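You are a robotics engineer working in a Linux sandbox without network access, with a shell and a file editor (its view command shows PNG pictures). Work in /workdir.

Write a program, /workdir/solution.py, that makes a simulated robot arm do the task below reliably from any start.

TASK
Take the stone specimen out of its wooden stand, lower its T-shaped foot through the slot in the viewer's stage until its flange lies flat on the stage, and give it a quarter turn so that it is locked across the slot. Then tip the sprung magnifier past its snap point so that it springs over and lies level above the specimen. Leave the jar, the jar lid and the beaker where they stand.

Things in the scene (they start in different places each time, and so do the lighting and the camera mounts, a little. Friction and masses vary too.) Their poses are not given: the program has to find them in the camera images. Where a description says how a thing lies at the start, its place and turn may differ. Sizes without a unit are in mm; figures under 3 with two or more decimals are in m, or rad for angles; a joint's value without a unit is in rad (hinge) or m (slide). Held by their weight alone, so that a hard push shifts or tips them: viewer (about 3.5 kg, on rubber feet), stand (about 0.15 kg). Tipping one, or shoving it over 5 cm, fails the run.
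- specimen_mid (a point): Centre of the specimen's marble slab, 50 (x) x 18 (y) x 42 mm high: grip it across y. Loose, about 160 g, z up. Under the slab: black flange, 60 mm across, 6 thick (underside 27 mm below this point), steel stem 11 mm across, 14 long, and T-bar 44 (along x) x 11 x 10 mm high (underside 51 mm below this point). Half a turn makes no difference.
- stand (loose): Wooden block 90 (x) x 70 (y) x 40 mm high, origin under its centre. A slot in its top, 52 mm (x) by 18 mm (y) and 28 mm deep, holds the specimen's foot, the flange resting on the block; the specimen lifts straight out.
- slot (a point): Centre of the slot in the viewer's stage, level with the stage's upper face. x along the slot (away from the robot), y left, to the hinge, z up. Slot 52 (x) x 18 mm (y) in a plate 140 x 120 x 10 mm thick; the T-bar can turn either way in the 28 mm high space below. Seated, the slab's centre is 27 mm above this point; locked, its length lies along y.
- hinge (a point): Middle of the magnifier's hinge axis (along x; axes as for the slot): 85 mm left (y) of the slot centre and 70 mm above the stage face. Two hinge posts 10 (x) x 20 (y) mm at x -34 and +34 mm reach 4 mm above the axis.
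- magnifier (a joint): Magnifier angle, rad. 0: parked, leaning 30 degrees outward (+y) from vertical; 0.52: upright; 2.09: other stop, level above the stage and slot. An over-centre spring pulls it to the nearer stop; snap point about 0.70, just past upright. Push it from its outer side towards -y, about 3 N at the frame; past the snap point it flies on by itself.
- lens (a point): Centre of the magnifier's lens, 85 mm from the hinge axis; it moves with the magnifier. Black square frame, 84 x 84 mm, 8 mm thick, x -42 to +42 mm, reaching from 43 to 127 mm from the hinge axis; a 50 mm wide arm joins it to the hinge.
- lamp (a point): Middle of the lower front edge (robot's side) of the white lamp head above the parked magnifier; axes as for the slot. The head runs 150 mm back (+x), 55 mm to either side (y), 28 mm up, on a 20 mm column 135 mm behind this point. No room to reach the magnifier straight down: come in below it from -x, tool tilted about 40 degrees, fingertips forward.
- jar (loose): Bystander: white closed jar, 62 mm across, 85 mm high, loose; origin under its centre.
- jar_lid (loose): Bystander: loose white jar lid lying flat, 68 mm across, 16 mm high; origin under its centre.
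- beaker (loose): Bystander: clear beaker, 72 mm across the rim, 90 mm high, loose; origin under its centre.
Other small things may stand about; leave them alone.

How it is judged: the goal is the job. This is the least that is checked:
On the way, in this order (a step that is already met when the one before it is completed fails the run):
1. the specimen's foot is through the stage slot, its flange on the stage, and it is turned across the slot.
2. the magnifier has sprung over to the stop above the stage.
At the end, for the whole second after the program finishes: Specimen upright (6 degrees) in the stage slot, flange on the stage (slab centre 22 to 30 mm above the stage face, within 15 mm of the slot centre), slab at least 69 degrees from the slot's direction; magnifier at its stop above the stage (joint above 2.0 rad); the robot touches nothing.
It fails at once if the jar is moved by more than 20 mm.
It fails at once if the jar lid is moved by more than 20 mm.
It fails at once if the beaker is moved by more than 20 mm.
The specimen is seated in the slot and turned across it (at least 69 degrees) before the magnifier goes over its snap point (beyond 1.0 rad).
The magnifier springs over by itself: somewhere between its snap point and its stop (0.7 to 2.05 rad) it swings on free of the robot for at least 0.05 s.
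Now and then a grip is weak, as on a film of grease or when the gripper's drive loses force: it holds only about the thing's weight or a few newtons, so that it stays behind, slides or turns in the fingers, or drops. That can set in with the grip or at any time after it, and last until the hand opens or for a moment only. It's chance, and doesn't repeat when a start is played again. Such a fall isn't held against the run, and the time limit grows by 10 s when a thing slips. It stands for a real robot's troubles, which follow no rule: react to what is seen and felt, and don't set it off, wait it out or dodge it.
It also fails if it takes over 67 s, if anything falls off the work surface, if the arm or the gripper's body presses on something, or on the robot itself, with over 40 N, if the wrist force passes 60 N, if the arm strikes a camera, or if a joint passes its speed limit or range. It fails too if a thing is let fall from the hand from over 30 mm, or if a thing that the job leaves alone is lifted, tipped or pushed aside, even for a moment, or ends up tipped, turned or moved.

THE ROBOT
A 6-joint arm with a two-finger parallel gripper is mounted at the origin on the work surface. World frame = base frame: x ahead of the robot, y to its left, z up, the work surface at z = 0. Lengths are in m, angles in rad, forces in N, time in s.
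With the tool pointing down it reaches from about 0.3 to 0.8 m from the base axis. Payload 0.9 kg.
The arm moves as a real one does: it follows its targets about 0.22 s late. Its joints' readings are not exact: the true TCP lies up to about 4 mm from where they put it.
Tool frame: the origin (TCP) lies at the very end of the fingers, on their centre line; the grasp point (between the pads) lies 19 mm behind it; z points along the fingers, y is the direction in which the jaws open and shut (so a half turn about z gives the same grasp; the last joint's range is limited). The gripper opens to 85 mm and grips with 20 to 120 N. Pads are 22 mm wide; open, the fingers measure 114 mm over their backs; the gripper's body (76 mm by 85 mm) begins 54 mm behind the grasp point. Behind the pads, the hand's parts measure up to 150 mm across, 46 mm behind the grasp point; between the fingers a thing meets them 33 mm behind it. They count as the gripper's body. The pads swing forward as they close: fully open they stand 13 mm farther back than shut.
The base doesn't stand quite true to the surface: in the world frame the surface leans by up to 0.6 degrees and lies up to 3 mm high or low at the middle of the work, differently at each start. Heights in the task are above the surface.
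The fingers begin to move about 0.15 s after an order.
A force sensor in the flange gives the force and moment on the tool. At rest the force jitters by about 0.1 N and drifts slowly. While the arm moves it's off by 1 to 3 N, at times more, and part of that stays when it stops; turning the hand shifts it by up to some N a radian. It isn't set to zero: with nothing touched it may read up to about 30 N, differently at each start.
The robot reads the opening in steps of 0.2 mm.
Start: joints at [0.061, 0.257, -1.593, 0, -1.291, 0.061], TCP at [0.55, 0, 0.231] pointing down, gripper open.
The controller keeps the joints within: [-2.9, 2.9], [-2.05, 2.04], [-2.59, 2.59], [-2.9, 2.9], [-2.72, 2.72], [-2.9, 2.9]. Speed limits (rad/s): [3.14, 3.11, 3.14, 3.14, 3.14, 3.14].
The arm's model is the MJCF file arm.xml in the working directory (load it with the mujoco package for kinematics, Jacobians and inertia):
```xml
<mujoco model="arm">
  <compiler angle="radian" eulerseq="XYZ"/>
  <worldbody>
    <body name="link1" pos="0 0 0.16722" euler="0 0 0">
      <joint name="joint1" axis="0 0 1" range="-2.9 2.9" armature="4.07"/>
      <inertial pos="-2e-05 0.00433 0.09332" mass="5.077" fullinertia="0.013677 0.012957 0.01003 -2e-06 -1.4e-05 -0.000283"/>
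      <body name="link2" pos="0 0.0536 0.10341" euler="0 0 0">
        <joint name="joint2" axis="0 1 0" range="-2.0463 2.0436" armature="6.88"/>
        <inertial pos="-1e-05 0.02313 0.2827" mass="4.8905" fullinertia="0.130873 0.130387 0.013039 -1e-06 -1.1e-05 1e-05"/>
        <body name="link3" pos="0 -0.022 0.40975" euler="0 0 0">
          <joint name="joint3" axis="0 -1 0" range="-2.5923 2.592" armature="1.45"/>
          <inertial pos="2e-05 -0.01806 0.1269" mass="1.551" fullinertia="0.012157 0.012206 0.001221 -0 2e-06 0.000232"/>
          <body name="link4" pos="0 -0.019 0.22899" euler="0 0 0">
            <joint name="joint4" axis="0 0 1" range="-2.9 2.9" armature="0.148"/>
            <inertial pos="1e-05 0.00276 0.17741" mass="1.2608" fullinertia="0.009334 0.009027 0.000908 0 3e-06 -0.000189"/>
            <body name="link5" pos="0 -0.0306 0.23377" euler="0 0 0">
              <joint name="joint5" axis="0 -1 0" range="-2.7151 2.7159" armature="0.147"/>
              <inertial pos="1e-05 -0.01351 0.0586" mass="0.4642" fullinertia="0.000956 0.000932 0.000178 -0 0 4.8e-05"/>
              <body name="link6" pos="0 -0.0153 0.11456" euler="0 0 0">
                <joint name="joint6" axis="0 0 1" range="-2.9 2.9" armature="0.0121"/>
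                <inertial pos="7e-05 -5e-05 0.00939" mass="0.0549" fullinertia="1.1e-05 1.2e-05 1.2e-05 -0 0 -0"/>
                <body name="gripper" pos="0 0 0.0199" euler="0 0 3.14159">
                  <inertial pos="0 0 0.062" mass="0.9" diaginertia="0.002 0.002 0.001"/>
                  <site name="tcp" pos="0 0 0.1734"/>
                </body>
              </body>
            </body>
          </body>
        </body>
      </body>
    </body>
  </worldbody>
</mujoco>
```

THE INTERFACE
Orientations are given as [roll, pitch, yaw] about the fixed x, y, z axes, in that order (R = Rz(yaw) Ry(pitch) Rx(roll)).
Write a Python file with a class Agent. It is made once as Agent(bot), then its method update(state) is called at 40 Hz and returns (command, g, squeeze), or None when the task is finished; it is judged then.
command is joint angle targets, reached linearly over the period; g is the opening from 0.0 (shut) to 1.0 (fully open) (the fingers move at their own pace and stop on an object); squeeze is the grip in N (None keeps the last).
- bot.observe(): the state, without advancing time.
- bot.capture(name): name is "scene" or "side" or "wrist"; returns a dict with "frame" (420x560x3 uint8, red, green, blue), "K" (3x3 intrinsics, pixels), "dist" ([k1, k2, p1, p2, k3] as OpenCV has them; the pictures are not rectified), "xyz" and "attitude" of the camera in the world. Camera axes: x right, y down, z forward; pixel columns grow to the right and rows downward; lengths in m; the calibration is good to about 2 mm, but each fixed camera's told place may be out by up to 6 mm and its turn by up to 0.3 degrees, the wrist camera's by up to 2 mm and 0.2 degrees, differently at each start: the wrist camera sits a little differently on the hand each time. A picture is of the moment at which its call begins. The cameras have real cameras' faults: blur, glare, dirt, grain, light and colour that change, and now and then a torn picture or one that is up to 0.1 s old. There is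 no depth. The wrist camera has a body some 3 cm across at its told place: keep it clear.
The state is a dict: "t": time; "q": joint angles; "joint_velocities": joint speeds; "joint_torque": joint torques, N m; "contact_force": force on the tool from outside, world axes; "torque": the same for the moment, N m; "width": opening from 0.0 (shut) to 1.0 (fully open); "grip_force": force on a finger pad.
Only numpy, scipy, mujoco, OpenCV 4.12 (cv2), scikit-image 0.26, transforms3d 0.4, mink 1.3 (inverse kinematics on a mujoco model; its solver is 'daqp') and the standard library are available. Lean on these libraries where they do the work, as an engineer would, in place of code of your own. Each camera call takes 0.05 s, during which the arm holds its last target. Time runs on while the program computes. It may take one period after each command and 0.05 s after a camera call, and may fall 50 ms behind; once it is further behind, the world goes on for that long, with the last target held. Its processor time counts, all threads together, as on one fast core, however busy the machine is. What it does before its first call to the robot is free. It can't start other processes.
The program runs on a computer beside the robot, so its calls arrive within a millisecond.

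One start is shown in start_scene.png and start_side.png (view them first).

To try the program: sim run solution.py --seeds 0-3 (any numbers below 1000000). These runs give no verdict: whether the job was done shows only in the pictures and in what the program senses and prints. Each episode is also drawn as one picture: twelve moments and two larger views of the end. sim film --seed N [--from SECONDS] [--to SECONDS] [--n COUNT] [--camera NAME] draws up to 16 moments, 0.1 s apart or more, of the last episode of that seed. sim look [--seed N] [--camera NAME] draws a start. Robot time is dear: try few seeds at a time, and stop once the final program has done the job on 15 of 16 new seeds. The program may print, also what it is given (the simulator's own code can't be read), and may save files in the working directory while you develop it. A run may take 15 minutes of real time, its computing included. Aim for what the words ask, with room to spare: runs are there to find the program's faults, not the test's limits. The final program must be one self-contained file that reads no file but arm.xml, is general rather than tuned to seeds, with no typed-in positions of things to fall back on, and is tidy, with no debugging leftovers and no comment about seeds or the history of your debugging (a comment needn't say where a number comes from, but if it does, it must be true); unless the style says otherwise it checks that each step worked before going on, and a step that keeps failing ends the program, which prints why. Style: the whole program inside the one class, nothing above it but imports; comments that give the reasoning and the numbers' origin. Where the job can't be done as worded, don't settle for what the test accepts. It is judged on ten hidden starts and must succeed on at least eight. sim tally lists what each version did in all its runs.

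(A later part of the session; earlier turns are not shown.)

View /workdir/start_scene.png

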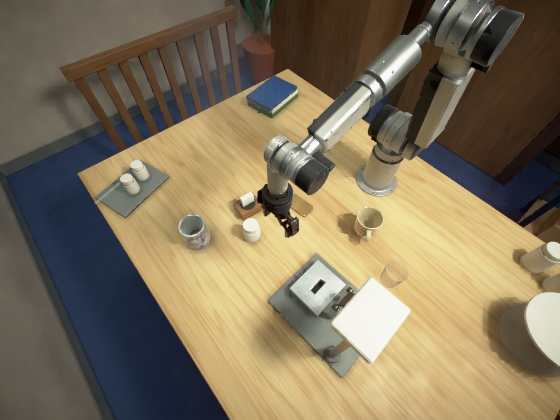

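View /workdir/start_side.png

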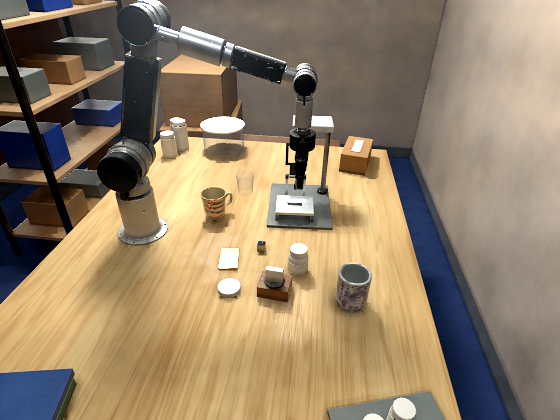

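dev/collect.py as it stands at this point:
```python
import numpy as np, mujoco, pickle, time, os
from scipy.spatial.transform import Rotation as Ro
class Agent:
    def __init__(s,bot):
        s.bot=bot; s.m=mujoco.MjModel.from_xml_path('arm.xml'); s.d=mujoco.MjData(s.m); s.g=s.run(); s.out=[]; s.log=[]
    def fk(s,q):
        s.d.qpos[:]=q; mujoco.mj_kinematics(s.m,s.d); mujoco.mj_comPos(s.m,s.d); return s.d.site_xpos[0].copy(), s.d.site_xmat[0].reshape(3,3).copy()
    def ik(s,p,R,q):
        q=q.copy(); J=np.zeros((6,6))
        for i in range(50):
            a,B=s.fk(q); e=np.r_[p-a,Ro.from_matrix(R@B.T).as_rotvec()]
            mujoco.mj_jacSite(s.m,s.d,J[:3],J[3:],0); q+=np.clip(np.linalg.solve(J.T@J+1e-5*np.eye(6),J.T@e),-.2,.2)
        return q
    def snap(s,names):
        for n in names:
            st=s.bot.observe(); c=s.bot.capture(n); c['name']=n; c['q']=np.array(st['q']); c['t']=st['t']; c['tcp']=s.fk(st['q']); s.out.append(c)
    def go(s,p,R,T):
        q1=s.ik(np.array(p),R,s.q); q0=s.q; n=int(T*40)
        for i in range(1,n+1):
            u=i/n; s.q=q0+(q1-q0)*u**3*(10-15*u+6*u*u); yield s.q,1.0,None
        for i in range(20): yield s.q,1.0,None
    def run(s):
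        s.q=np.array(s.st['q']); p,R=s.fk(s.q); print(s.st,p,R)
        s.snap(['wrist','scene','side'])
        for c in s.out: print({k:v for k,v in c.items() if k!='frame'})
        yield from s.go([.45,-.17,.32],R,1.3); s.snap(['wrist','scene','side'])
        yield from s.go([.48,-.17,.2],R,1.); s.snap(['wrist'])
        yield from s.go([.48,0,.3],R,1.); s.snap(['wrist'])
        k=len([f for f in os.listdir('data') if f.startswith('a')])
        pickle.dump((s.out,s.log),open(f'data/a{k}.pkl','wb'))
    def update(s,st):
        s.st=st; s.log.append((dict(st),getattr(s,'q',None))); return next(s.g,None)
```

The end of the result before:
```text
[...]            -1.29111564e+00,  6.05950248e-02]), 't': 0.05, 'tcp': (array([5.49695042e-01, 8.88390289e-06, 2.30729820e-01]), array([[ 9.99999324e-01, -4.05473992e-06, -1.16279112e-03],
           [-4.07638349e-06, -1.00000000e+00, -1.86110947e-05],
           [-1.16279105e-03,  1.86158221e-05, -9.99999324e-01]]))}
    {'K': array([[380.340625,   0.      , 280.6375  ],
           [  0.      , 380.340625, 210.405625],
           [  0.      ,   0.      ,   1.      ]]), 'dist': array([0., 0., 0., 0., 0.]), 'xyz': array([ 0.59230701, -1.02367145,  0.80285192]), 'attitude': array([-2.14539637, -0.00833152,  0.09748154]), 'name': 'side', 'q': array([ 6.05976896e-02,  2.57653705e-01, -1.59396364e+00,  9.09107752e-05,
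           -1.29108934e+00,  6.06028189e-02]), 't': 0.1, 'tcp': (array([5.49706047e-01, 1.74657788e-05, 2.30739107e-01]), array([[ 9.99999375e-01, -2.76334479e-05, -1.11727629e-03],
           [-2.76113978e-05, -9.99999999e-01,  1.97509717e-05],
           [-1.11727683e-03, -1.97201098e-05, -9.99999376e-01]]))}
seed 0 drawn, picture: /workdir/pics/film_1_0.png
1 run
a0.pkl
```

```bash
cd /workdir; cat > dev/show.py <<'E'
import pickle,sys,cv2,numpy as np
o,l=pickle.load(open(sys.argv[1],'rb'))[:2]
I=[c['frame'][...,::-1] for c in o]
while len(I)%3: I.append(I[0]*0)
cv2.imwrite('m1.png',np.vstack([np.hstack(I[i:i+3]) for i in range(0,len(I),3)]))
E
python dev/show.py data/a0.pkl
```

View /workdir/m1.png

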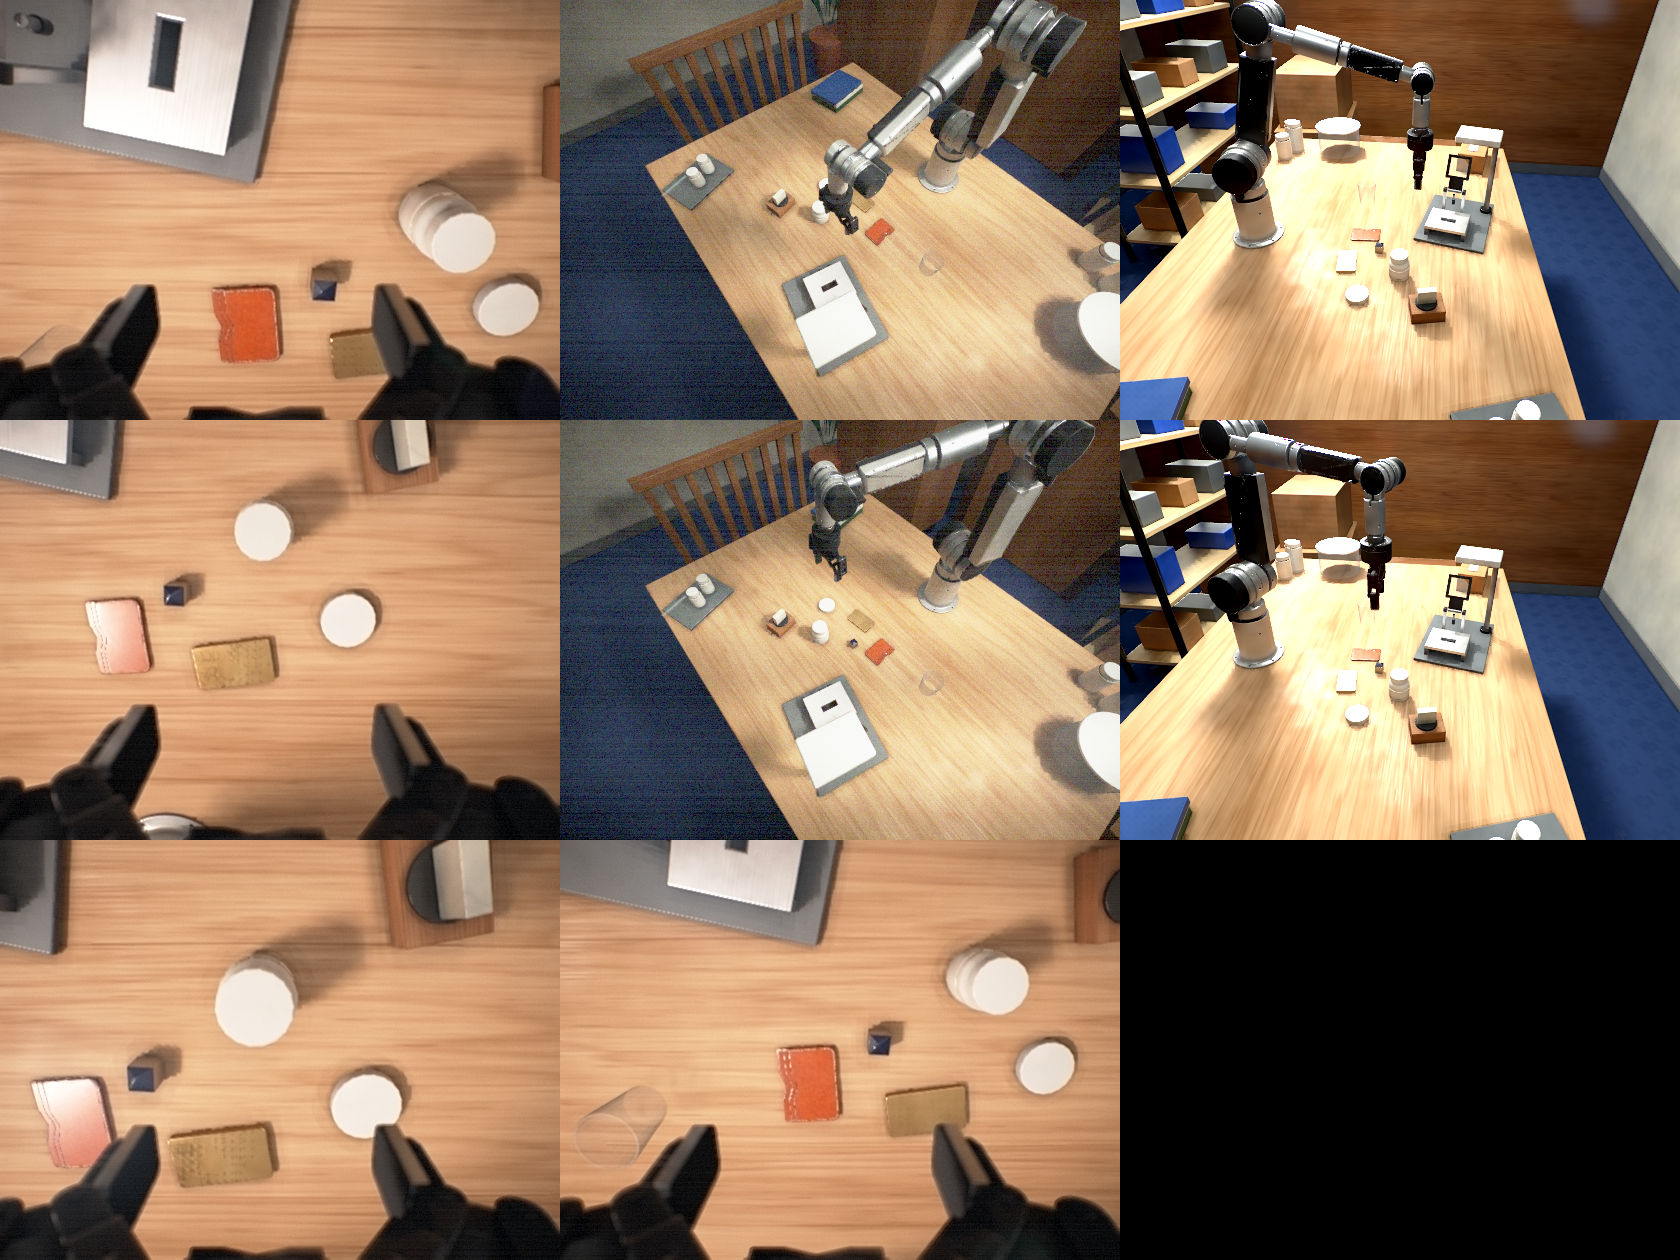

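```bash
cd /workdir; python -c "
import pickle,cv2,numpy as np
o,l=pickle.load(open('data/a0.pkl','rb'))
a=cv2.resize(o[5]['frame'][115:265,270:420,::-1],None,fx=6,fy=6,interpolation=cv2.INTER_CUBIC)
b=cv2.resize(o[4]['frame'][240:390,200:350,::-1],None,fx=6,fy=6,interpolation=cv2.INTER_CUBIC)
cv2.imwrite('m1.png',np.hstack([a,b]))
for c in o[:3]:pass
T=np.array([s['t'] for s,q in l]); F=np.array([s['contact_force'] for s,q in l]); print(np.c_[T,F,[s['torque'] for s,q in l]][::8].round(3))
"
```

View /workdir/m1.png

View /workdir/pics/film_1_0.png

```text
[[ 0.0000e+00  5.6210e+00  1.0611e+01 -1.7761e+01  1.9400e-01 -1.4300e-01
  -2.4000e-02]
 [ 3.5000e-01  5.6810e+00  1.0781e+01 -1.7734e+01  1.9400e-01 -1.3900e-01
  -2.5000e-02]
 [ 5.5000e-01  5.6860e+00  1.1890e+01 -1.9192e+01  2.4200e-01 -1.5700e-01
  -1.9000e-02]
 [ 7.5000e-01  4.1940e+00  1.0669e+01 -1.7520e+01  2.3900e-01 -1.5200e-01
  -2.4000e-02]
 [ 9.5000e-01  5.1610e+00  1.0124e+01 -1.8967e+01  2.1100e-01 -1.5100e-01
  -2.2000e-02]
 [ 1.1500e+00  6.3400e+00  1.0720e+01 -1.8020e+01  1.7500e-01 -1.3000e-01
  -2.9000e-02]
 [ 1.3500e+00  4.9910e+00  1.1098e+01 -1.9027e+01  1.6600e-01 -1.0800e-01
  -3.0000e-02]
 [ 1.5500e+00  5.4140e+00  1.1012e+01 -1.7939e+01  1.9700e-01 -1.2800e-01
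  -2.3000e-02]
 [ 1.7500e+00  6.2710e+00  1.1403e+01 -1.8624e+01  2.0200e-01 -1.4400e-01
  -2.8000e-02]
 [ 1.9500e+00  6.4580e+00  1.1343e+01 -1.8397e+01  2.0500e-01 -1.5700e-01
  -2.5000e-02]
 [ 2.3000e+00  5.8550e+00  1.1684e+01 -1.8436e+01  2.1400e-01 -1.4800e-01
  -2.3000e-02]
 [ 2.5000e+00  4.8410e+00  1.0733e+01 -1.7239e+01  2.0400e-01 -1.2400e-01
  -2.5000e-02]
 [ 2.7000e+00  5.2030e+00  1.1484e+01 -1.8312e+01  1.8700e-01 -1.2600e-01
  -1.9000e-02]
 [ 2.9000e+00  6.1300e+00  1.0024e+01 -1.7339e+01  1.9400e-01 -1.5200e-01
  -2.7000e-02]
 [ 3.1000e+00  6.0520e+00  1.1485e+01 -1.7703e+01  1.9500e-01 -1.4800e-01
  -1.9000e-02]
 [ 3.3000e+00  5.3110e+00  1.0649e+01 -1.7690e+01  2.0400e-01 -1.2100e-01
  -1.7000e-02]
 [ 3.5000e+00  5.0050e+00  1.0990e+01 -1.7472e+01  2.0800e-01 -1.1600e-01
  -1.2000e-02]
 [ 3.7500e+00  5.0440e+00  1.0832e+01 -1.7885e+01  2.0300e-01 -1.1600e-01
  -2.2000e-02]
 [ 3.9500e+00  5.3370e+00  1.0027e+01 -1.8049e+01  1.3400e-01 -1.3600e-01
  -2.2000e-02]
 [ 4.1500e+00  5.7850e+00  8.8140e+00 -1.8953e+01  1.5000e-01 -1.4200e-01
  -2.6000e-02]
 [ 4.3500e+00  5.9930e+00  9.2050e+00 -1.9518e+01  1.7300e-01 -1.5500e-01
  -1.7000e-02]
 [ 4.5500e+00  6.5660e+00  1.2298e+01 -1.8815e+01  2.3000e-01 -1.4000e-01
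  -2.2000e-02]
 [ 4.7500e+00  5.1640e+00  1.0064e+01 -1.7598e+01  2.1600e-01 -1.4400e-01
  -2.3000e-02]
 [ 4.9500e+00  5.6250e+00  1.0753e+01 -1.8554e+01  1.8800e-01 -1.4300e-01
  -2.0000e-02]
 [ 5.1500e+00  5.0040e+00  1.0290e+01 -1.8603e+01  1.8000e-01 -1.3400e-01
  -2.0000e-02]]
```

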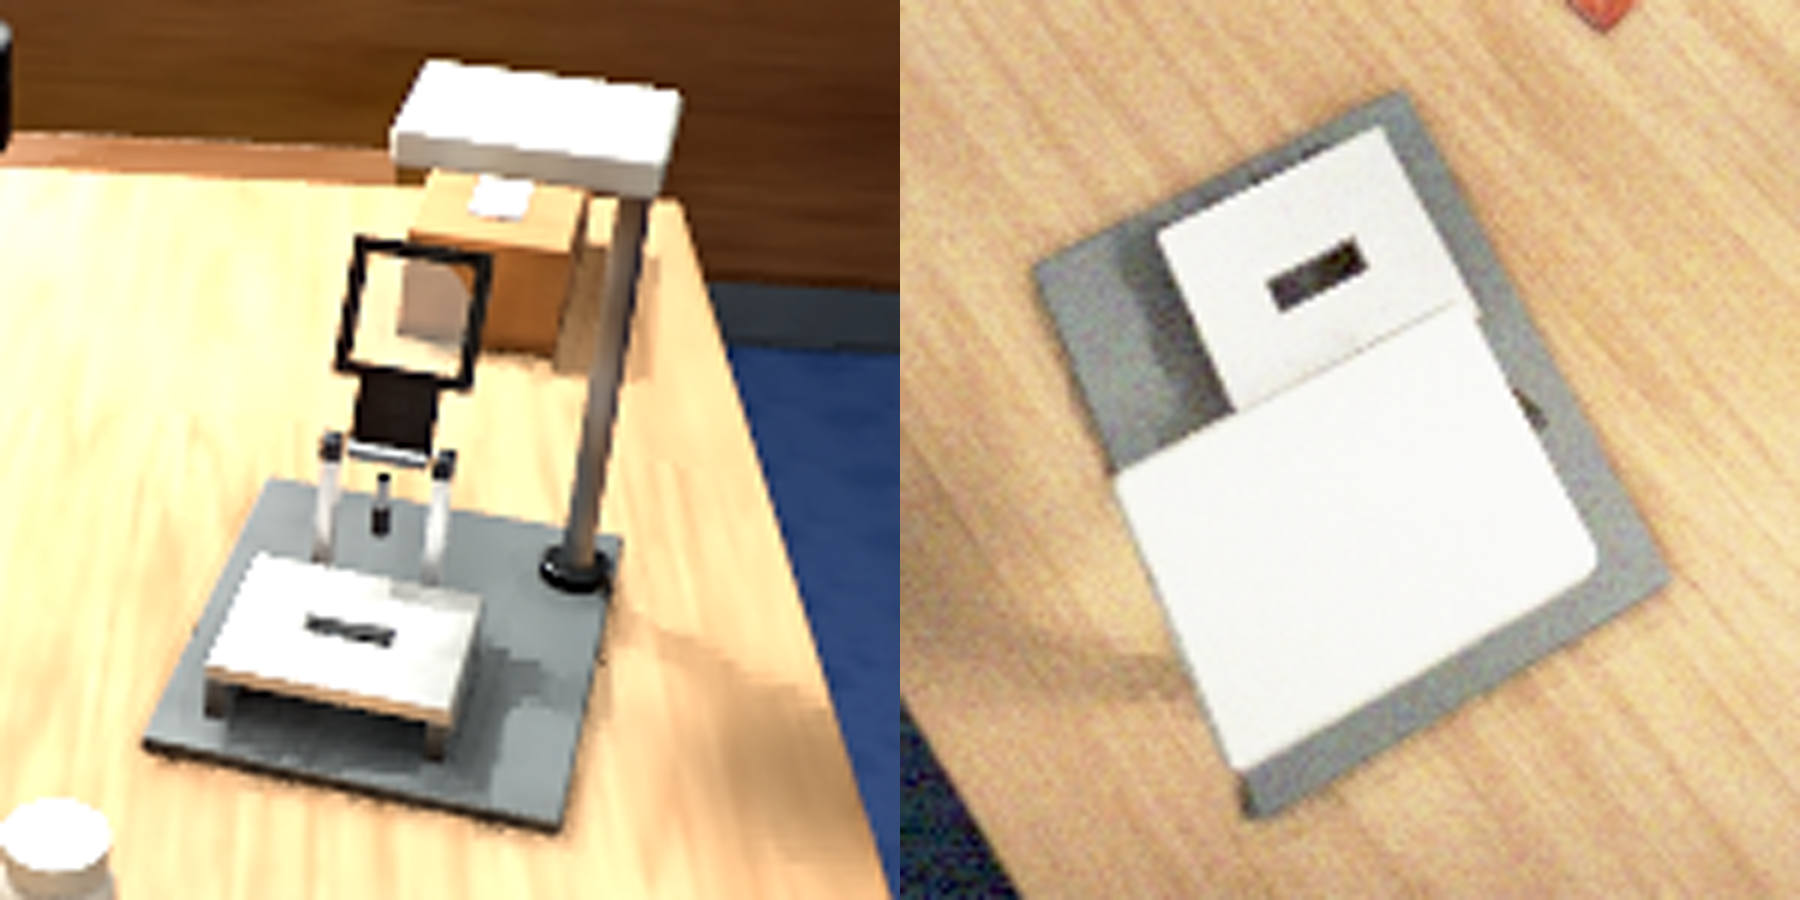

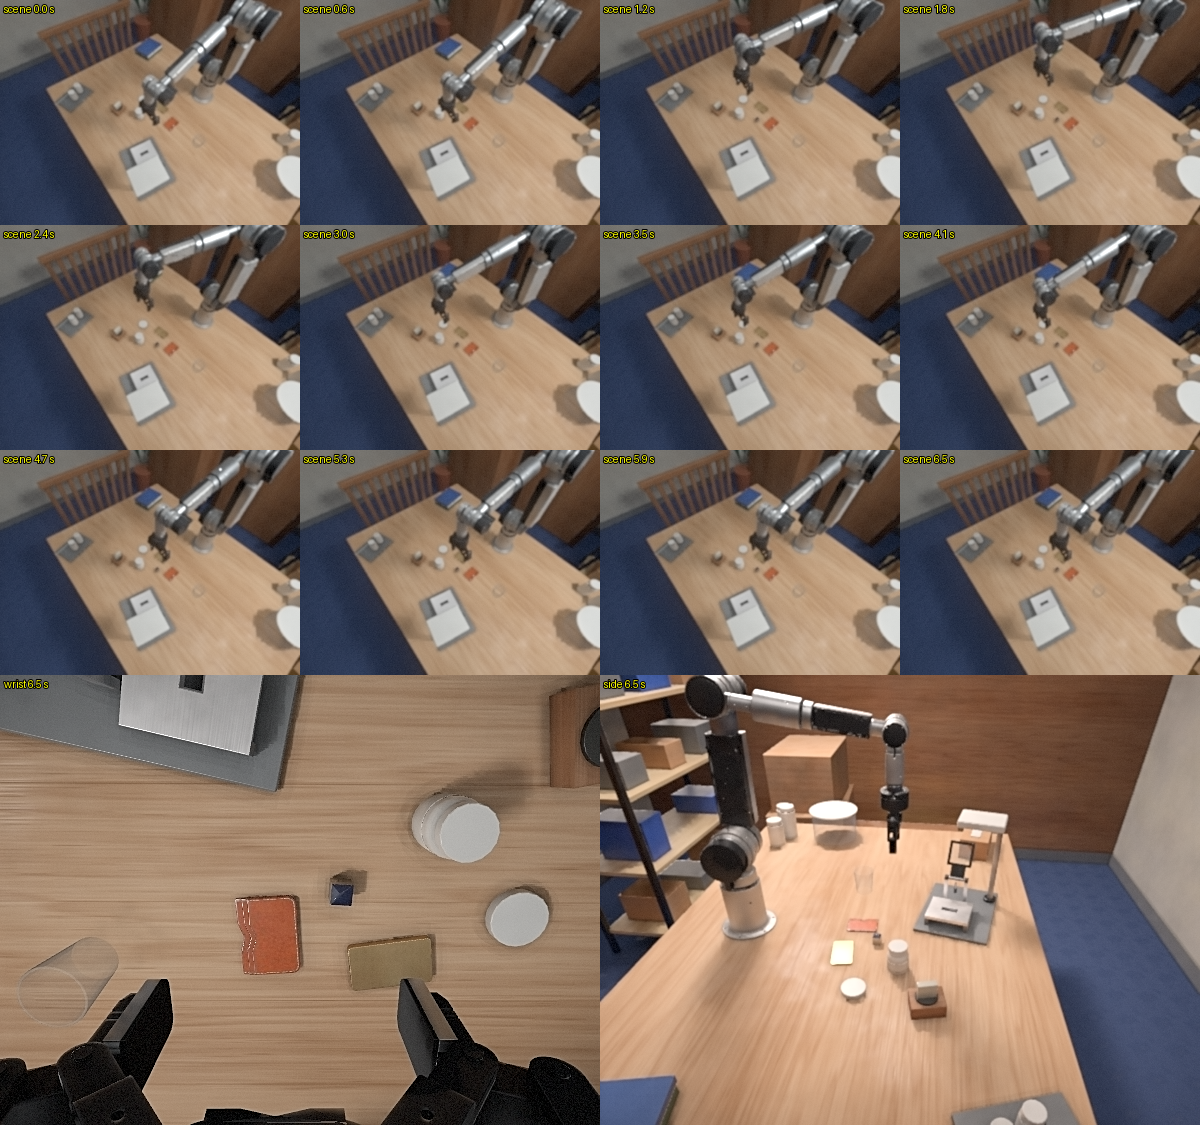

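```bash
cd /workdir; cat > dev/tri.py <<'E'
import pickle,cv2,numpy as np
from scipy.spatial.transform import Rotation as Ro
o,l=pickle.load(open('data/a0.pkl','rb'))
def ray(c,uv):
    n=cv2.undistortPoints(np.array([[uv]],float),c['K'],c['dist']).ravel(); d=Ro.from_euler('xyz',c['attitude']).apply([*n,1]); return c['xyz'],d/np.linalg.norm(d)
def tri(*rs):
    A=sum(np.eye(3)-np.outer(d,d) for p,d in rs); b=sum((np.eye(3)-np.outer(d,d))@p for p,d in rs); return np.linalg.solve(A,b)
sd=lambda u,v:ray(o[5],(270+(u+.5)/6-.5,115+(v+.5)/6-.5)); sc=lambda u,v:ray(o[4],(200+(u-900+.5)/6-.5,240+(v+.5)/6-.5))
P=dict(slot=tri(sd(350,631),sc(1318,276)),s1=tri(sd(203,665),sc(1382,126)),s2=tri(sd(455,712),sc(1158,234)),
b1=tri(sd(143,738),sc(1403,88)),b2=tri(sd(561,820),sc(1031,268)),b3=tri(sd(624,538),sc(1250,820)),b4=tri(sd(270,478),sc(1670,578)),
l1=tri(sd(392,130),sc(1462,298)),l2=tri(sd(665,165),sc(1112,475)),l3=tri(sd(683,92),sc(1238,775)),l4=tri(sd(428,60),sc(1602,565)))
d=P['s2']-P['s1']+P['b2']-P['b1']+P['b3']-P['b4']; yaw=np.arctan2(d[1],d[0]); print(yaw)
for k,p in P.items(): print(k,p.round(4),(Ro.from_euler('z',-yaw).apply(p-P['slot'])*1000).round(1))
print(tri(ray(o[0],(84,126)),ray(o[7],(108,45))),tri(ray(o[0],(226,155)),ray(o[7],(234,71))))
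E
python dev/tri.py
```

```text
-0.21403013839033036
slot [0.6538 0.0891 0.0528] [0. 0. 0.]
s1 [0.5709 0.0446 0.0531] [-71.6 -61.    0.4]
s2 [0.7097 0.0145 0.0534] [ 70.4 -61.    0.6]
b1 [0.5378 0.0233 0.015 ] [-99.4 -89.  -37.8]
b2 [ 0.7712 -0.0269  0.0148] [139.4 -88.4 -38. ]
b3 [0.8381 0.2705 0.0162] [141.6 216.4 -36.6]
b4 [0.6039 0.3221 0.0169] [-98.3 217.1 -35.8]
l1 [0.658  0.1941 0.3206] [-18.3 103.5 267.8]
l2 [0.803  0.1612 0.3202] [130.5 102.2 267.5]
l3 [0.8259 0.2693 0.3215] [129.9 212.7 268.7]
l4 [0.6818 0.3001 0.3234] [-17.5 212.1 270.7]
[0.59903859 0.15810311 0.05165758] [0.57392205 0.03775102 0.05245235]
```

```bash
cd /workdir; python - <<'E'
s=open('dev/collect.py').read()
a=s.index("        s.q=np.array(s.st['q'])"); b=s.index("        k=len(")
s=s[:a]+"""        s.q=np.array(s.st['q']); p,R=s.fk(s.q)
        yield from s.go([.46,0,.46],Ro.from_euler('y',-.32).as_matrix()@R,1.2); s.snap(['wrist','scene','side']*2)
"""+s[b:]
open('dev/collect.py','w').write(s)
E
sim run dev/collect.py --seeds 0-7 | grep -v drawn; python -c "
import pickle,cv2,numpy as np
I=[pickle.load(open(f'data/a{k}.pkl','rb'))[0][0]['frame'][...,::-1] for k in range(1,9)]
I.append(pickle.load(open(f'data/a3.pkl','rb'))[0][1]['frame'][...,::-1])
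cv2.imwrite('m1.png',np.vstack([np.hstack(I[i:i+3]) for i in (0,3,6)]))"
```

View /workdir/m1.png

```text
seed 0: ran (3.3 s)
  peaks (forces smoothed over 0.04 s; joint_speed as a share of its limit): {'wrist_N': 0.93, 'joint_speed': 0.23}
seed 1: ran (3.3 s)
  peaks (forces smoothed over 0.04 s; joint_speed as a share of its limit): {'wrist_N': 0.97, 'joint_speed': 0.23}
seed 2: ran (3.3 s)
  peaks (forces smoothed over 0.04 s; joint_speed as a share of its limit): {'wrist_N': 0.97, 'joint_speed': 0.23}
seed 3: ran (3.3 s)
  peaks (forces smoothed over 0.04 s; joint_speed as a share of its limit): {'wrist_N': 0.92, 'joint_speed': 0.23}
seed 4: ran (3.3 s)
  peaks (forces smoothed over 0.04 s; joint_speed as a share of its limit): {'wrist_N': 0.94, 'joint_speed': 0.23}
seed 5: ran (3.3 s)
  peaks (forces smoothed over 0.04 s; joint_speed as a share of its limit): {'wrist_N': 0.95, 'joint_speed': 0.23}
seed 6: ran (3.3 s)
  peaks (forces smoothed over 0.04 s; joint_speed as a share of its limit): {'wrist_N': 0.97, 'joint_speed': 0.23}
seed 7: ran (3.3 s)
  peaks (forces smoothed over 0.04 s; joint_speed as a share of its limit): {'wrist_N': 0.97, 'joint_speed': 0.23}
8 run
```

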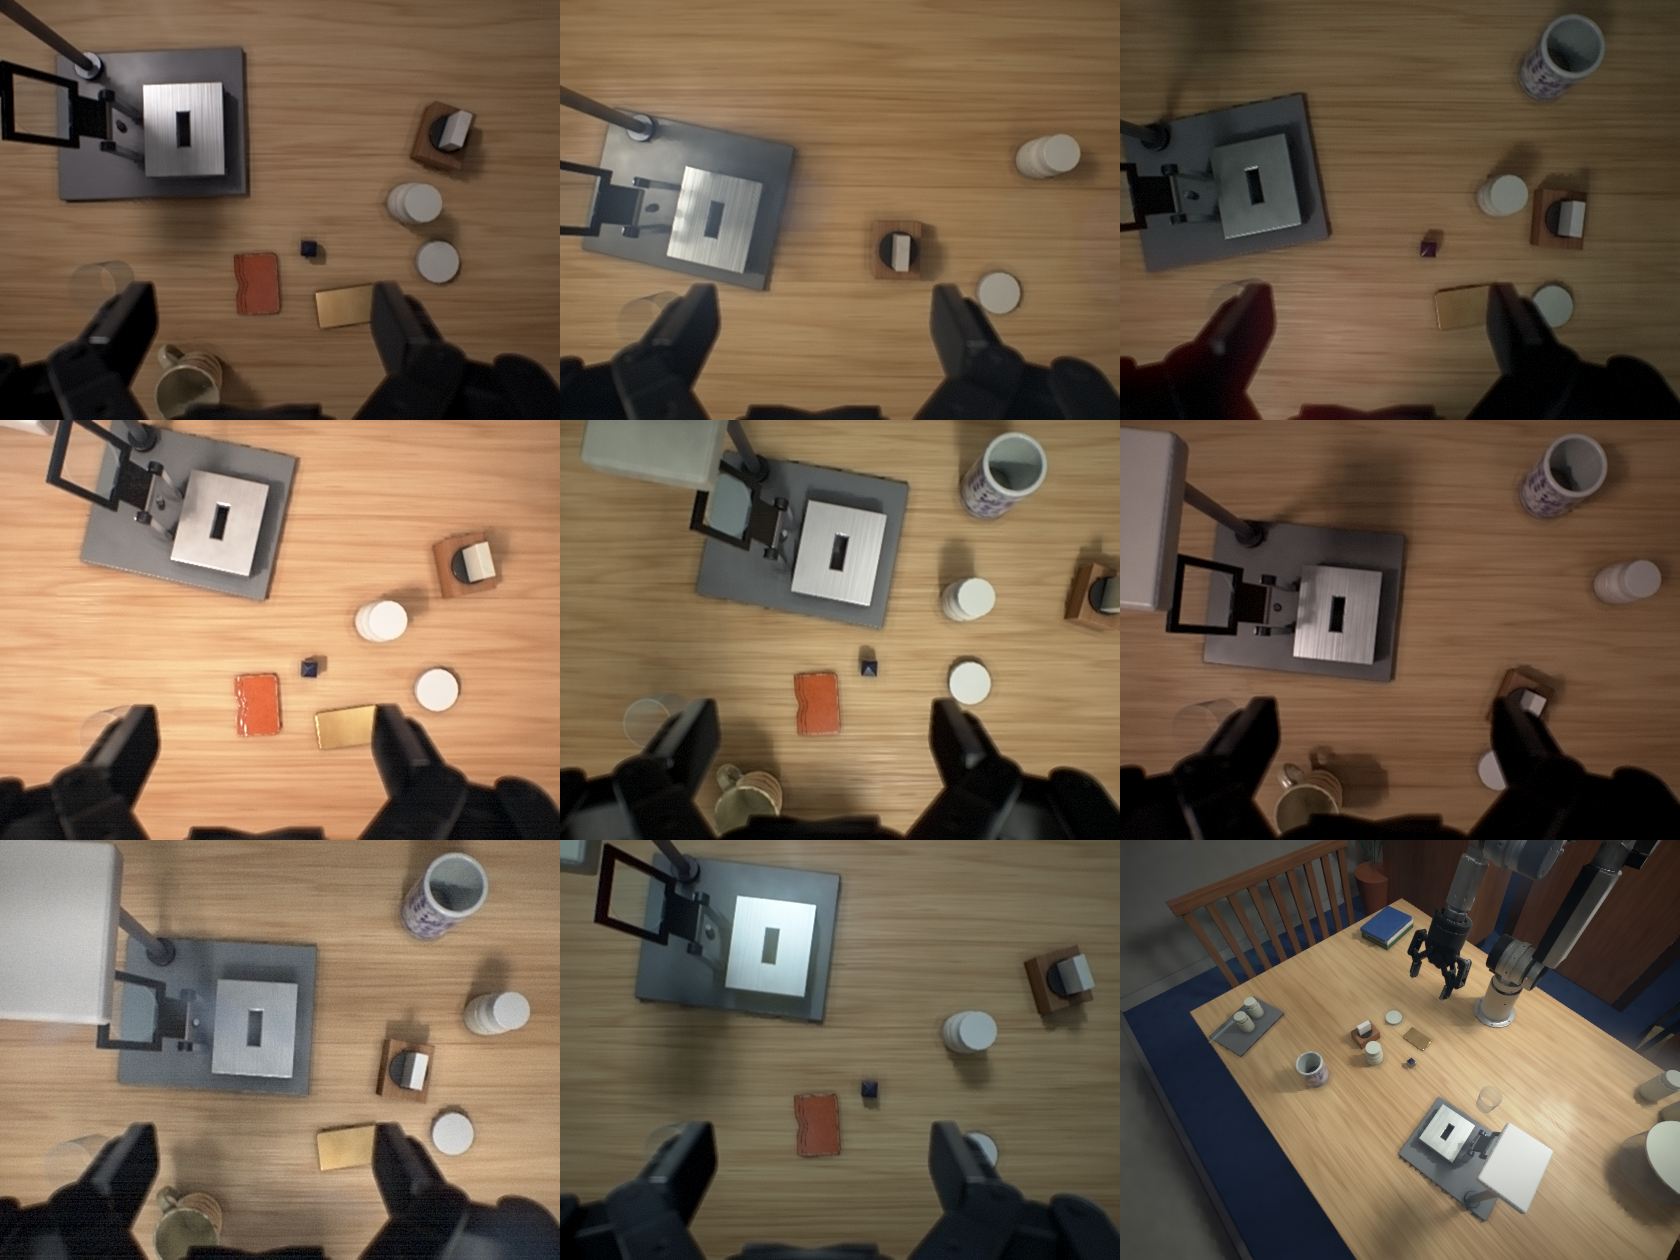

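```bash
cd /workdir; cat > dev/vision.py <<'E'
import cv2
import mink
import mujoco
import numpy as np
from scipy.optimize import least_squares
from scipy.spatial.transform import Rotation


class Agent:
    STAGE_Z = 0.052
    STAND_Z = 0.067

    @staticmethod
    def pose(xyz=(0, 0, 0), roll=0.0, pitch=0.0, yaw=0.0):
        T = np.eye(4)
        T[:3, :3] = Rotation.from_euler("xyz", [roll, pitch, yaw]).as_matrix()
        T[:3, 3] = xyz
        return T

    @staticmethod
    def rectangle(x0, x1, y0, y1, z, shade, gap):
        corners = np.array([[x0, y0, z], [x1, y0, z], [x1, y1, z], [x0, y1, z]], float)
        rows = []
        for a, b in zip(corners, np.roll(corners, -1, axis=0)):
            length = np.linalg.norm(b - a)
            along = (b - a) / length
            count = max(2, round(length / gap))
            for u in (np.arange(count) + 1) / (count + 1):
                rows.append([*(a + u * (b - a)) / 1000, *along, along[1], -along[0], 0, shade])
        return np.array(rows)

    @staticmethod
    def circle(radius, z, shade, gap):
        angles = np.linspace(0, 2 * np.pi, round(2 * np.pi * radius / gap), endpoint=False)
        return np.array([[radius * c / 1000, radius * s / 1000, z / 1000, -s, c, 0, c, s, 0, shade]
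                         for c, s in zip(np.cos(angles), np.sin(angles))])

    def build_models(self):
        def model(edges, boxes):
            return {"edges": np.vstack(edges), "boxes": np.reshape(boxes, (-1, 3, 2)) / 1000}
        rect, circle = self.rectangle, self.circle
        stage_box = (-70, 70, -60, 60, -10, 0)
        self.viewer_model = model([rect(-70, 70, -60, 60, 0, 1, 20), rect(-26, 26, -9, 9, 0, -1, 8), rect(-100, 140, -89, 217, -38, 0, 35)], [stage_box])
        self.stage_model = model([rect(-70, 70, -60, 60, 0, 1, 5), rect(-26, 26, -9, 9, 0, -1, 2.5)], [])
        slab_box = (-25, 25, -9, 9, -21, 21)
        self.stand_model = model([rect(-25, 25, -9, 9, 21, 1, 7), rect(-25, 25, -9, 9, -21, 1, 7), circle(30, -21, -1, 8), rect(-45, 45, -35, 35, -27, 0, 12)], [slab_box])
        self.specimen_model = model([rect(-25, 25, -9, 9, 21, 1, 2), rect(-25, 25, -9, 9, -21, 1, 2), circle(30, -21, -1, 2.5)], [slab_box])

    def prepare(self, shot, frame):
        light = np.log(frame.astype(np.float32) + 15)
        image = np.dstack([light.mean(axis=2), (light[..., 0] - light[..., 2]) / 2])
        return {"image": image, "K": shot["K"], "dist": shot["dist"], "pose": self.pose(shot["xyz"], *shot["attitude"])}

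    @staticmethod
    def project(view, T, points):
        M = np.linalg.inv(view["pose"]) @ T
        p = points @ M[:3, :3].T + M[:3, 3]
        n = p[..., :2] / np.maximum(p[..., 2:], 1e-3)
        r2 = (n * n).sum(axis=-1, keepdims=True)
        k1, k2, _, _, k3 = view["dist"]
        K = view["K"]
        return n * (1 + r2 * (k1 + r2 * (k2 + r2 * k3))) * K.diagonal()[:2] + K[:2, 2]

    @staticmethod
    def unhidden(model, view, T):
        edges = model["edges"]
        start = edges[:, :3]
        ray = (np.linalg.inv(T) @ view["pose"])[:3, 3] - start + 1e-9
        seen = np.ones(len(edges), bool)
        for box in model["boxes"]:
            a, b = (box[:, 0] + 2e-4 - start) / ray, (box[:, 1] - 2e-4 - start) / ray
            seen &= np.maximum(np.minimum(a, b).max(axis=1), 0) > np.maximum(a, b).min(axis=1)
        return edges[seen]

    def search(self, model, views, centre, reach, yaws, step, slack=0.0, count=1):
        pad = int(np.linalg.norm(model["edges"][:, :2], axis=1).max() / step) + 2
        nx, ny = (2 * int(r / step) + 1 for r in reach)
        xs, ys = (c + step * (np.arange(n + 2 * pad) - n // 2 - pad) for c, n in zip(centre, (nx, ny)))
        grid = np.stack([*np.meshgrid(xs, ys, indexing="ij"), np.zeros((len(xs), len(ys)))], axis=-1)
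        total = np.zeros((len(yaws), nx, ny), np.float32)
        for view in views:
            pixel = np.linalg.norm(view["pose"][:3, 3] - centre) / view["K"][0, 0]
            image = cv2.GaussianBlur(view["image"], (0, 0), max(0.6, 0.6 * step / pixel))
            slopes, responses = {}, {}
            for z in np.unique(model["edges"][:, 2]):
                uv = self.project(view, self.pose((0, 0, centre[2] + z)), grid).astype(np.float32)
                flat = cv2.remap(image, uv, None, cv2.INTER_LINEAR, borderValue=(np.nan,) * 2)
                gx, gy = (np.nan_to_num(cv2.Sobel(flat, -1, *order, scale=1 / 8)) for order in ((0, 1), (1, 0)))
                norm = (gx * gx + gy * gy) @ np.ones(2, np.float32) + 0.04 ** 2
                slopes[z] = ((gx * gx - gy * gy) @ np.ones(2, np.float32) / norm, 2 * (gx * gy) @ np.ones(2, np.float32) / norm,
                             gx[..., 0] / np.sqrt(norm), gy[..., 0] / np.sqrt(norm))
            for k, yaw in enumerate(yaws):
                T = self.pose(centre, yaw=yaw)
                edges = self.unhidden(model, view, T)
                cells = np.rint(edges[:, :3] @ T[:2, :3].T / step).astype(int) + pad
                sectors = np.rint((np.arctan2(edges[:, 7], edges[:, 6]) + yaw) * 12 / np.pi).astype(int) % 24
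                score = np.zeros((nx, ny), np.float32)
                for (i, j), sector, z, shade in zip(cells, sectors, edges[:, 2], edges[:, 9]):
                    if (z, sector, shade) not in responses:
                        a = sector * np.pi / 12
                        weights = np.float32([np.cos(2 * a), np.sin(2 * a), -shade * np.cos(a), -shade * np.sin(a)])
                        responses[z, sector, shade] = sum(w * s for w, s in zip(weights, slopes[z]))
                    score += responses[z, sector, shade][i:i + nx, j:j + ny]
                size = 2 * round(slack / step) + 1
                total[k] += (0.8 * cv2.dilate(score, np.ones((size, size))) + 0.2 * score) / len(edges)
        found = []
        for _ in range(count):
            k, i, j = np.unravel_index(total.argmax(), total.shape)
            found.append((self.pose((xs[i + pad], ys[j + pad], centre[2]), yaw=yaws[k]), total[k, i, j]/len(views)))
            near = int(0.04 / step)
            total[:, max(0, i - near):i + near, max(0, j - near):j + near] = -np.inf
        return found

    def match(self, model, view, T, width):
        edges = self.unhidden(model, view, T)
        uv, along, out = self.project(view, T, edges[:, :3] + 1e-4 * np.stack([0 * edges[:, :3], edges[:, 3:6], edges[:, 6:9]]))
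        normal = (along - uv)[:, ::-1] * [1, -1]
        normal /= np.linalg.norm(normal, axis=1, keepdims=True)
        normal *= np.sign(((out - uv) * normal).sum(axis=1, keepdims=True))
        inside = ((uv > width + 3) & (uv < np.array(view["image"].shape[1::-1]) - width - 4)).all(axis=1)
        edges, uv, normal = edges[inside], uv[inside], normal[inside]
        if not len(edges):
            return edges[:, :3], uv, normal, np.zeros(0)
        offsets = np.arange(-width - 1, width + 1.01, 0.25)
        lines = (uv[:, None] + offsets[:, None] * normal[:, None]).astype(np.float32)
        side = (normal[:, None, ::-1] * [1, -1]).astype(np.float32)
        profile = sum(cv2.remap(view["image"], lines + k * side, None, cv2.INTER_CUBIC) for k in (-1.5, 0, 1.5)) / 3
        light = np.exp(profile[..., 0])
        drop = (light[:, :-8] - light[:, 8:]) / light.mean(axis=1, keepdims=True)
        tint = profile[:, :-8, 1] - profile[:, 8:, 1]
        shade = edges[:, 9:]
        strength = np.hypot(np.where(drop * shade < 0, 0.4 * drop, drop), tint)
        offsets = offsets[4:-4]
        peak = np.zeros(strength.shape, bool)
        peak[:, 1:-1] = (strength[:, 1:-1] >= strength[:, :-2]) & (strength[:, 1:-1] >= strength[:, 2:])
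        best = (strength * peak * np.exp(-(offsets / width) ** 2)).argmax(axis=1)
        strength = (strength * peak)[np.arange(len(best)), best]
        return edges[:, :3], uv + offsets[best, None] * normal, normal, np.clip((strength - 0.03) / 0.09, 0, 1)

    def fit(self, model, views, guess, spread, widths=(8, 5, 3, 3)):
        def moved(x):
            step = np.eye(4)
            step[:3, 3] = x[:3] * spread[:3]
            step[:3, :3] = Rotation.from_rotvec(x[3:] * spread[3:]).as_matrix()
            return guess @ step

        def misses(x):
            T = moved(x)
            return np.concatenate([((self.project(view, T, points) - uv) * normal).sum(axis=1)
                                   for view, (points, uv, normal, _) in zip(views, matches)])

        x = np.zeros(6)
        for width in widths:
            matches = [self.match(model, view, moved(x), width) for view in views]
            trust = np.concatenate([m[3] for m in matches])
            if len(trust) < 20:
                return guess, 0.0
            x = least_squares(lambda x: np.r_[np.sqrt(trust) * misses(x), x], x, loss="cauchy", f_scale=width / 4, max_nfev=8).x
        return moved(x), float(np.mean(trust * (np.abs(misses(x)) < 1.5)))
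E
cat > dev/t1.py <<'E'
import sys,pickle,time; sys.path.insert(0,'dev')
from vision import *
cv2.setNumThreads(1)
A=Agent(); A.build_models(); rows=[]
def draw(im,model,v,T,col=(0,255,0),s=1):
    for u in A.project(v,T,A.unhidden(model,v,T)[:,:3]): cv2.circle(im,tuple(np.rint((u+.5)*s-.5).astype(int)),1,col,-1)
for k in range(1,9):
    o,l=pickle.load(open(f'data/a{k}.pkl','rb'))
    V=[A.prepare(c,c['frame']) for c in o[:3]]
    t=time.process_time()
    a=A.search(A.viewer_model,V,np.array([.55,0,.052]),(.27,.45),np.radians(np.arange(-48,49,4)),.005,.005,3); t1=time.process_time()
    b=A.search(A.stand_model,V,np.array([.55,0,.067]),(.27,.45),np.radians(np.arange(-90,90,10)),.003,.006,3); t2=time.process_time()
    T,q=A.fit(A.stage_model,V[:1],a[0][0],np.array([.01,.01,.004,.005,.005,.1]))
    print(k,'%.2f %.2f %.2f'%(t1-t,t2-t1,time.process_time()-t2),[round(float(s),2) for _,s in a],[round(float(s),2) for _,s in b],T[:3,3].round(4),round(q,2),b[0][0][:2,3])
    r=[]
    for c,v in zip(o,V):
        im=c['frame'][...,::-1].copy(); draw(im,A.viewer_model,v,T); draw(im,A.stand_model,v,b[0][0])
        draw(im,{'edges':A.rectangle(-20,130,102,212,268,0,20),'boxes':[]},v,T,(0,0,255)); r.append(im)
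    rows.append(np.hstack([r[0][:330],r[1][90:,130:450],r[2][40:370,200:420]]))
print(l[-1][0]['q']-l[-1][1]); print([np.abs(s['q']-q).max().round(4) for s,q in l[44:]])
cv2.imwrite('m1.png',np.vstack([np.hstack(rows[i:i+2]) for i in (0,2,4,6)]))
E
OMP_NUM_THREADS=1 python dev/t1.py
```

View /workdir/m1.png

```text
1 0.08 0.14 0.02 [1.17, 0.5, 0.42] [0.99, 0.4, 0.37] [0.6136 0.1393 0.0487] 0.98 [ 0.613 -0.264]
2 0.08 0.13 0.02 [1.23, 0.47, 0.45] [1.04, 0.35, 0.33] [0.4771 0.1847 0.0461] 1.0 [ 0.436 -0.09 ]
3 0.08 0.13 0.02 [1.15, 0.46, 0.37] [1.04, 0.46, 0.39] [0.5276 0.2133 0.051 ] 0.95 [ 0.484 -0.258]
4 0.08 0.12 0.01 [1.29, 0.58, 0.43] [0.94, 0.4, 0.39] [0.6525 0.0835 0.0564] 1.0 [ 0.592 -0.297]
5 0.08 0.12 0.01 [1.23, 0.64, 0.39] [0.94, 0.39, 0.38] [ 0.6076 -0.0051  0.0517] 1.0 [ 0.544 -0.42 ]
6 0.07 0.12 0.01 [1.12, 0.53, 0.44] [0.65, 0.45, 0.42] [0.5156 0.0874 0.0506] 1.0 [ 0.376 -0.198]
7 0.08 0.12 0.02 [1.27, 0.55, 0.42] [1.07, 0.41, 0.37] [0.5241 0.0311 0.055 ] 1.0 [ 0.466 -0.198]
8 0.08 0.12 0.02 [1.26, 0.55, 0.51] [1.03, 0.33, 0.33] [0.6481 0.0978 0.054 ] 1.0 [ 0.604 -0.354]
[-1.74249264e-04  1.30361838e-03  3.23788878e-04  2.15923449e-04
  2.06475456e-04 -5.16139240e-05]
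[np.float64(0.0583), np.float64(0.0495), np.float64(0.0411), np.float64(0.0333), np.float64(0.0264), np.float64(0.0206), np.float64(0.0159), np.float64(0.0122), np.float64(0.0094), np.float64(0.0074), np.float64(0.006), np.float64(0.005), np.float64(0.0043), np.float64(0.0038), np.float64(0.0034), np.float64(0.0032), np.float64(0.0029), np.float64(0.0027), np.float64(0.0025), np.float64(0.0023), np.float64(0.0021), np.float64(0.0019), np.float64(0.0017), np.float64(0.0015), np.float64(0.0013)]
```

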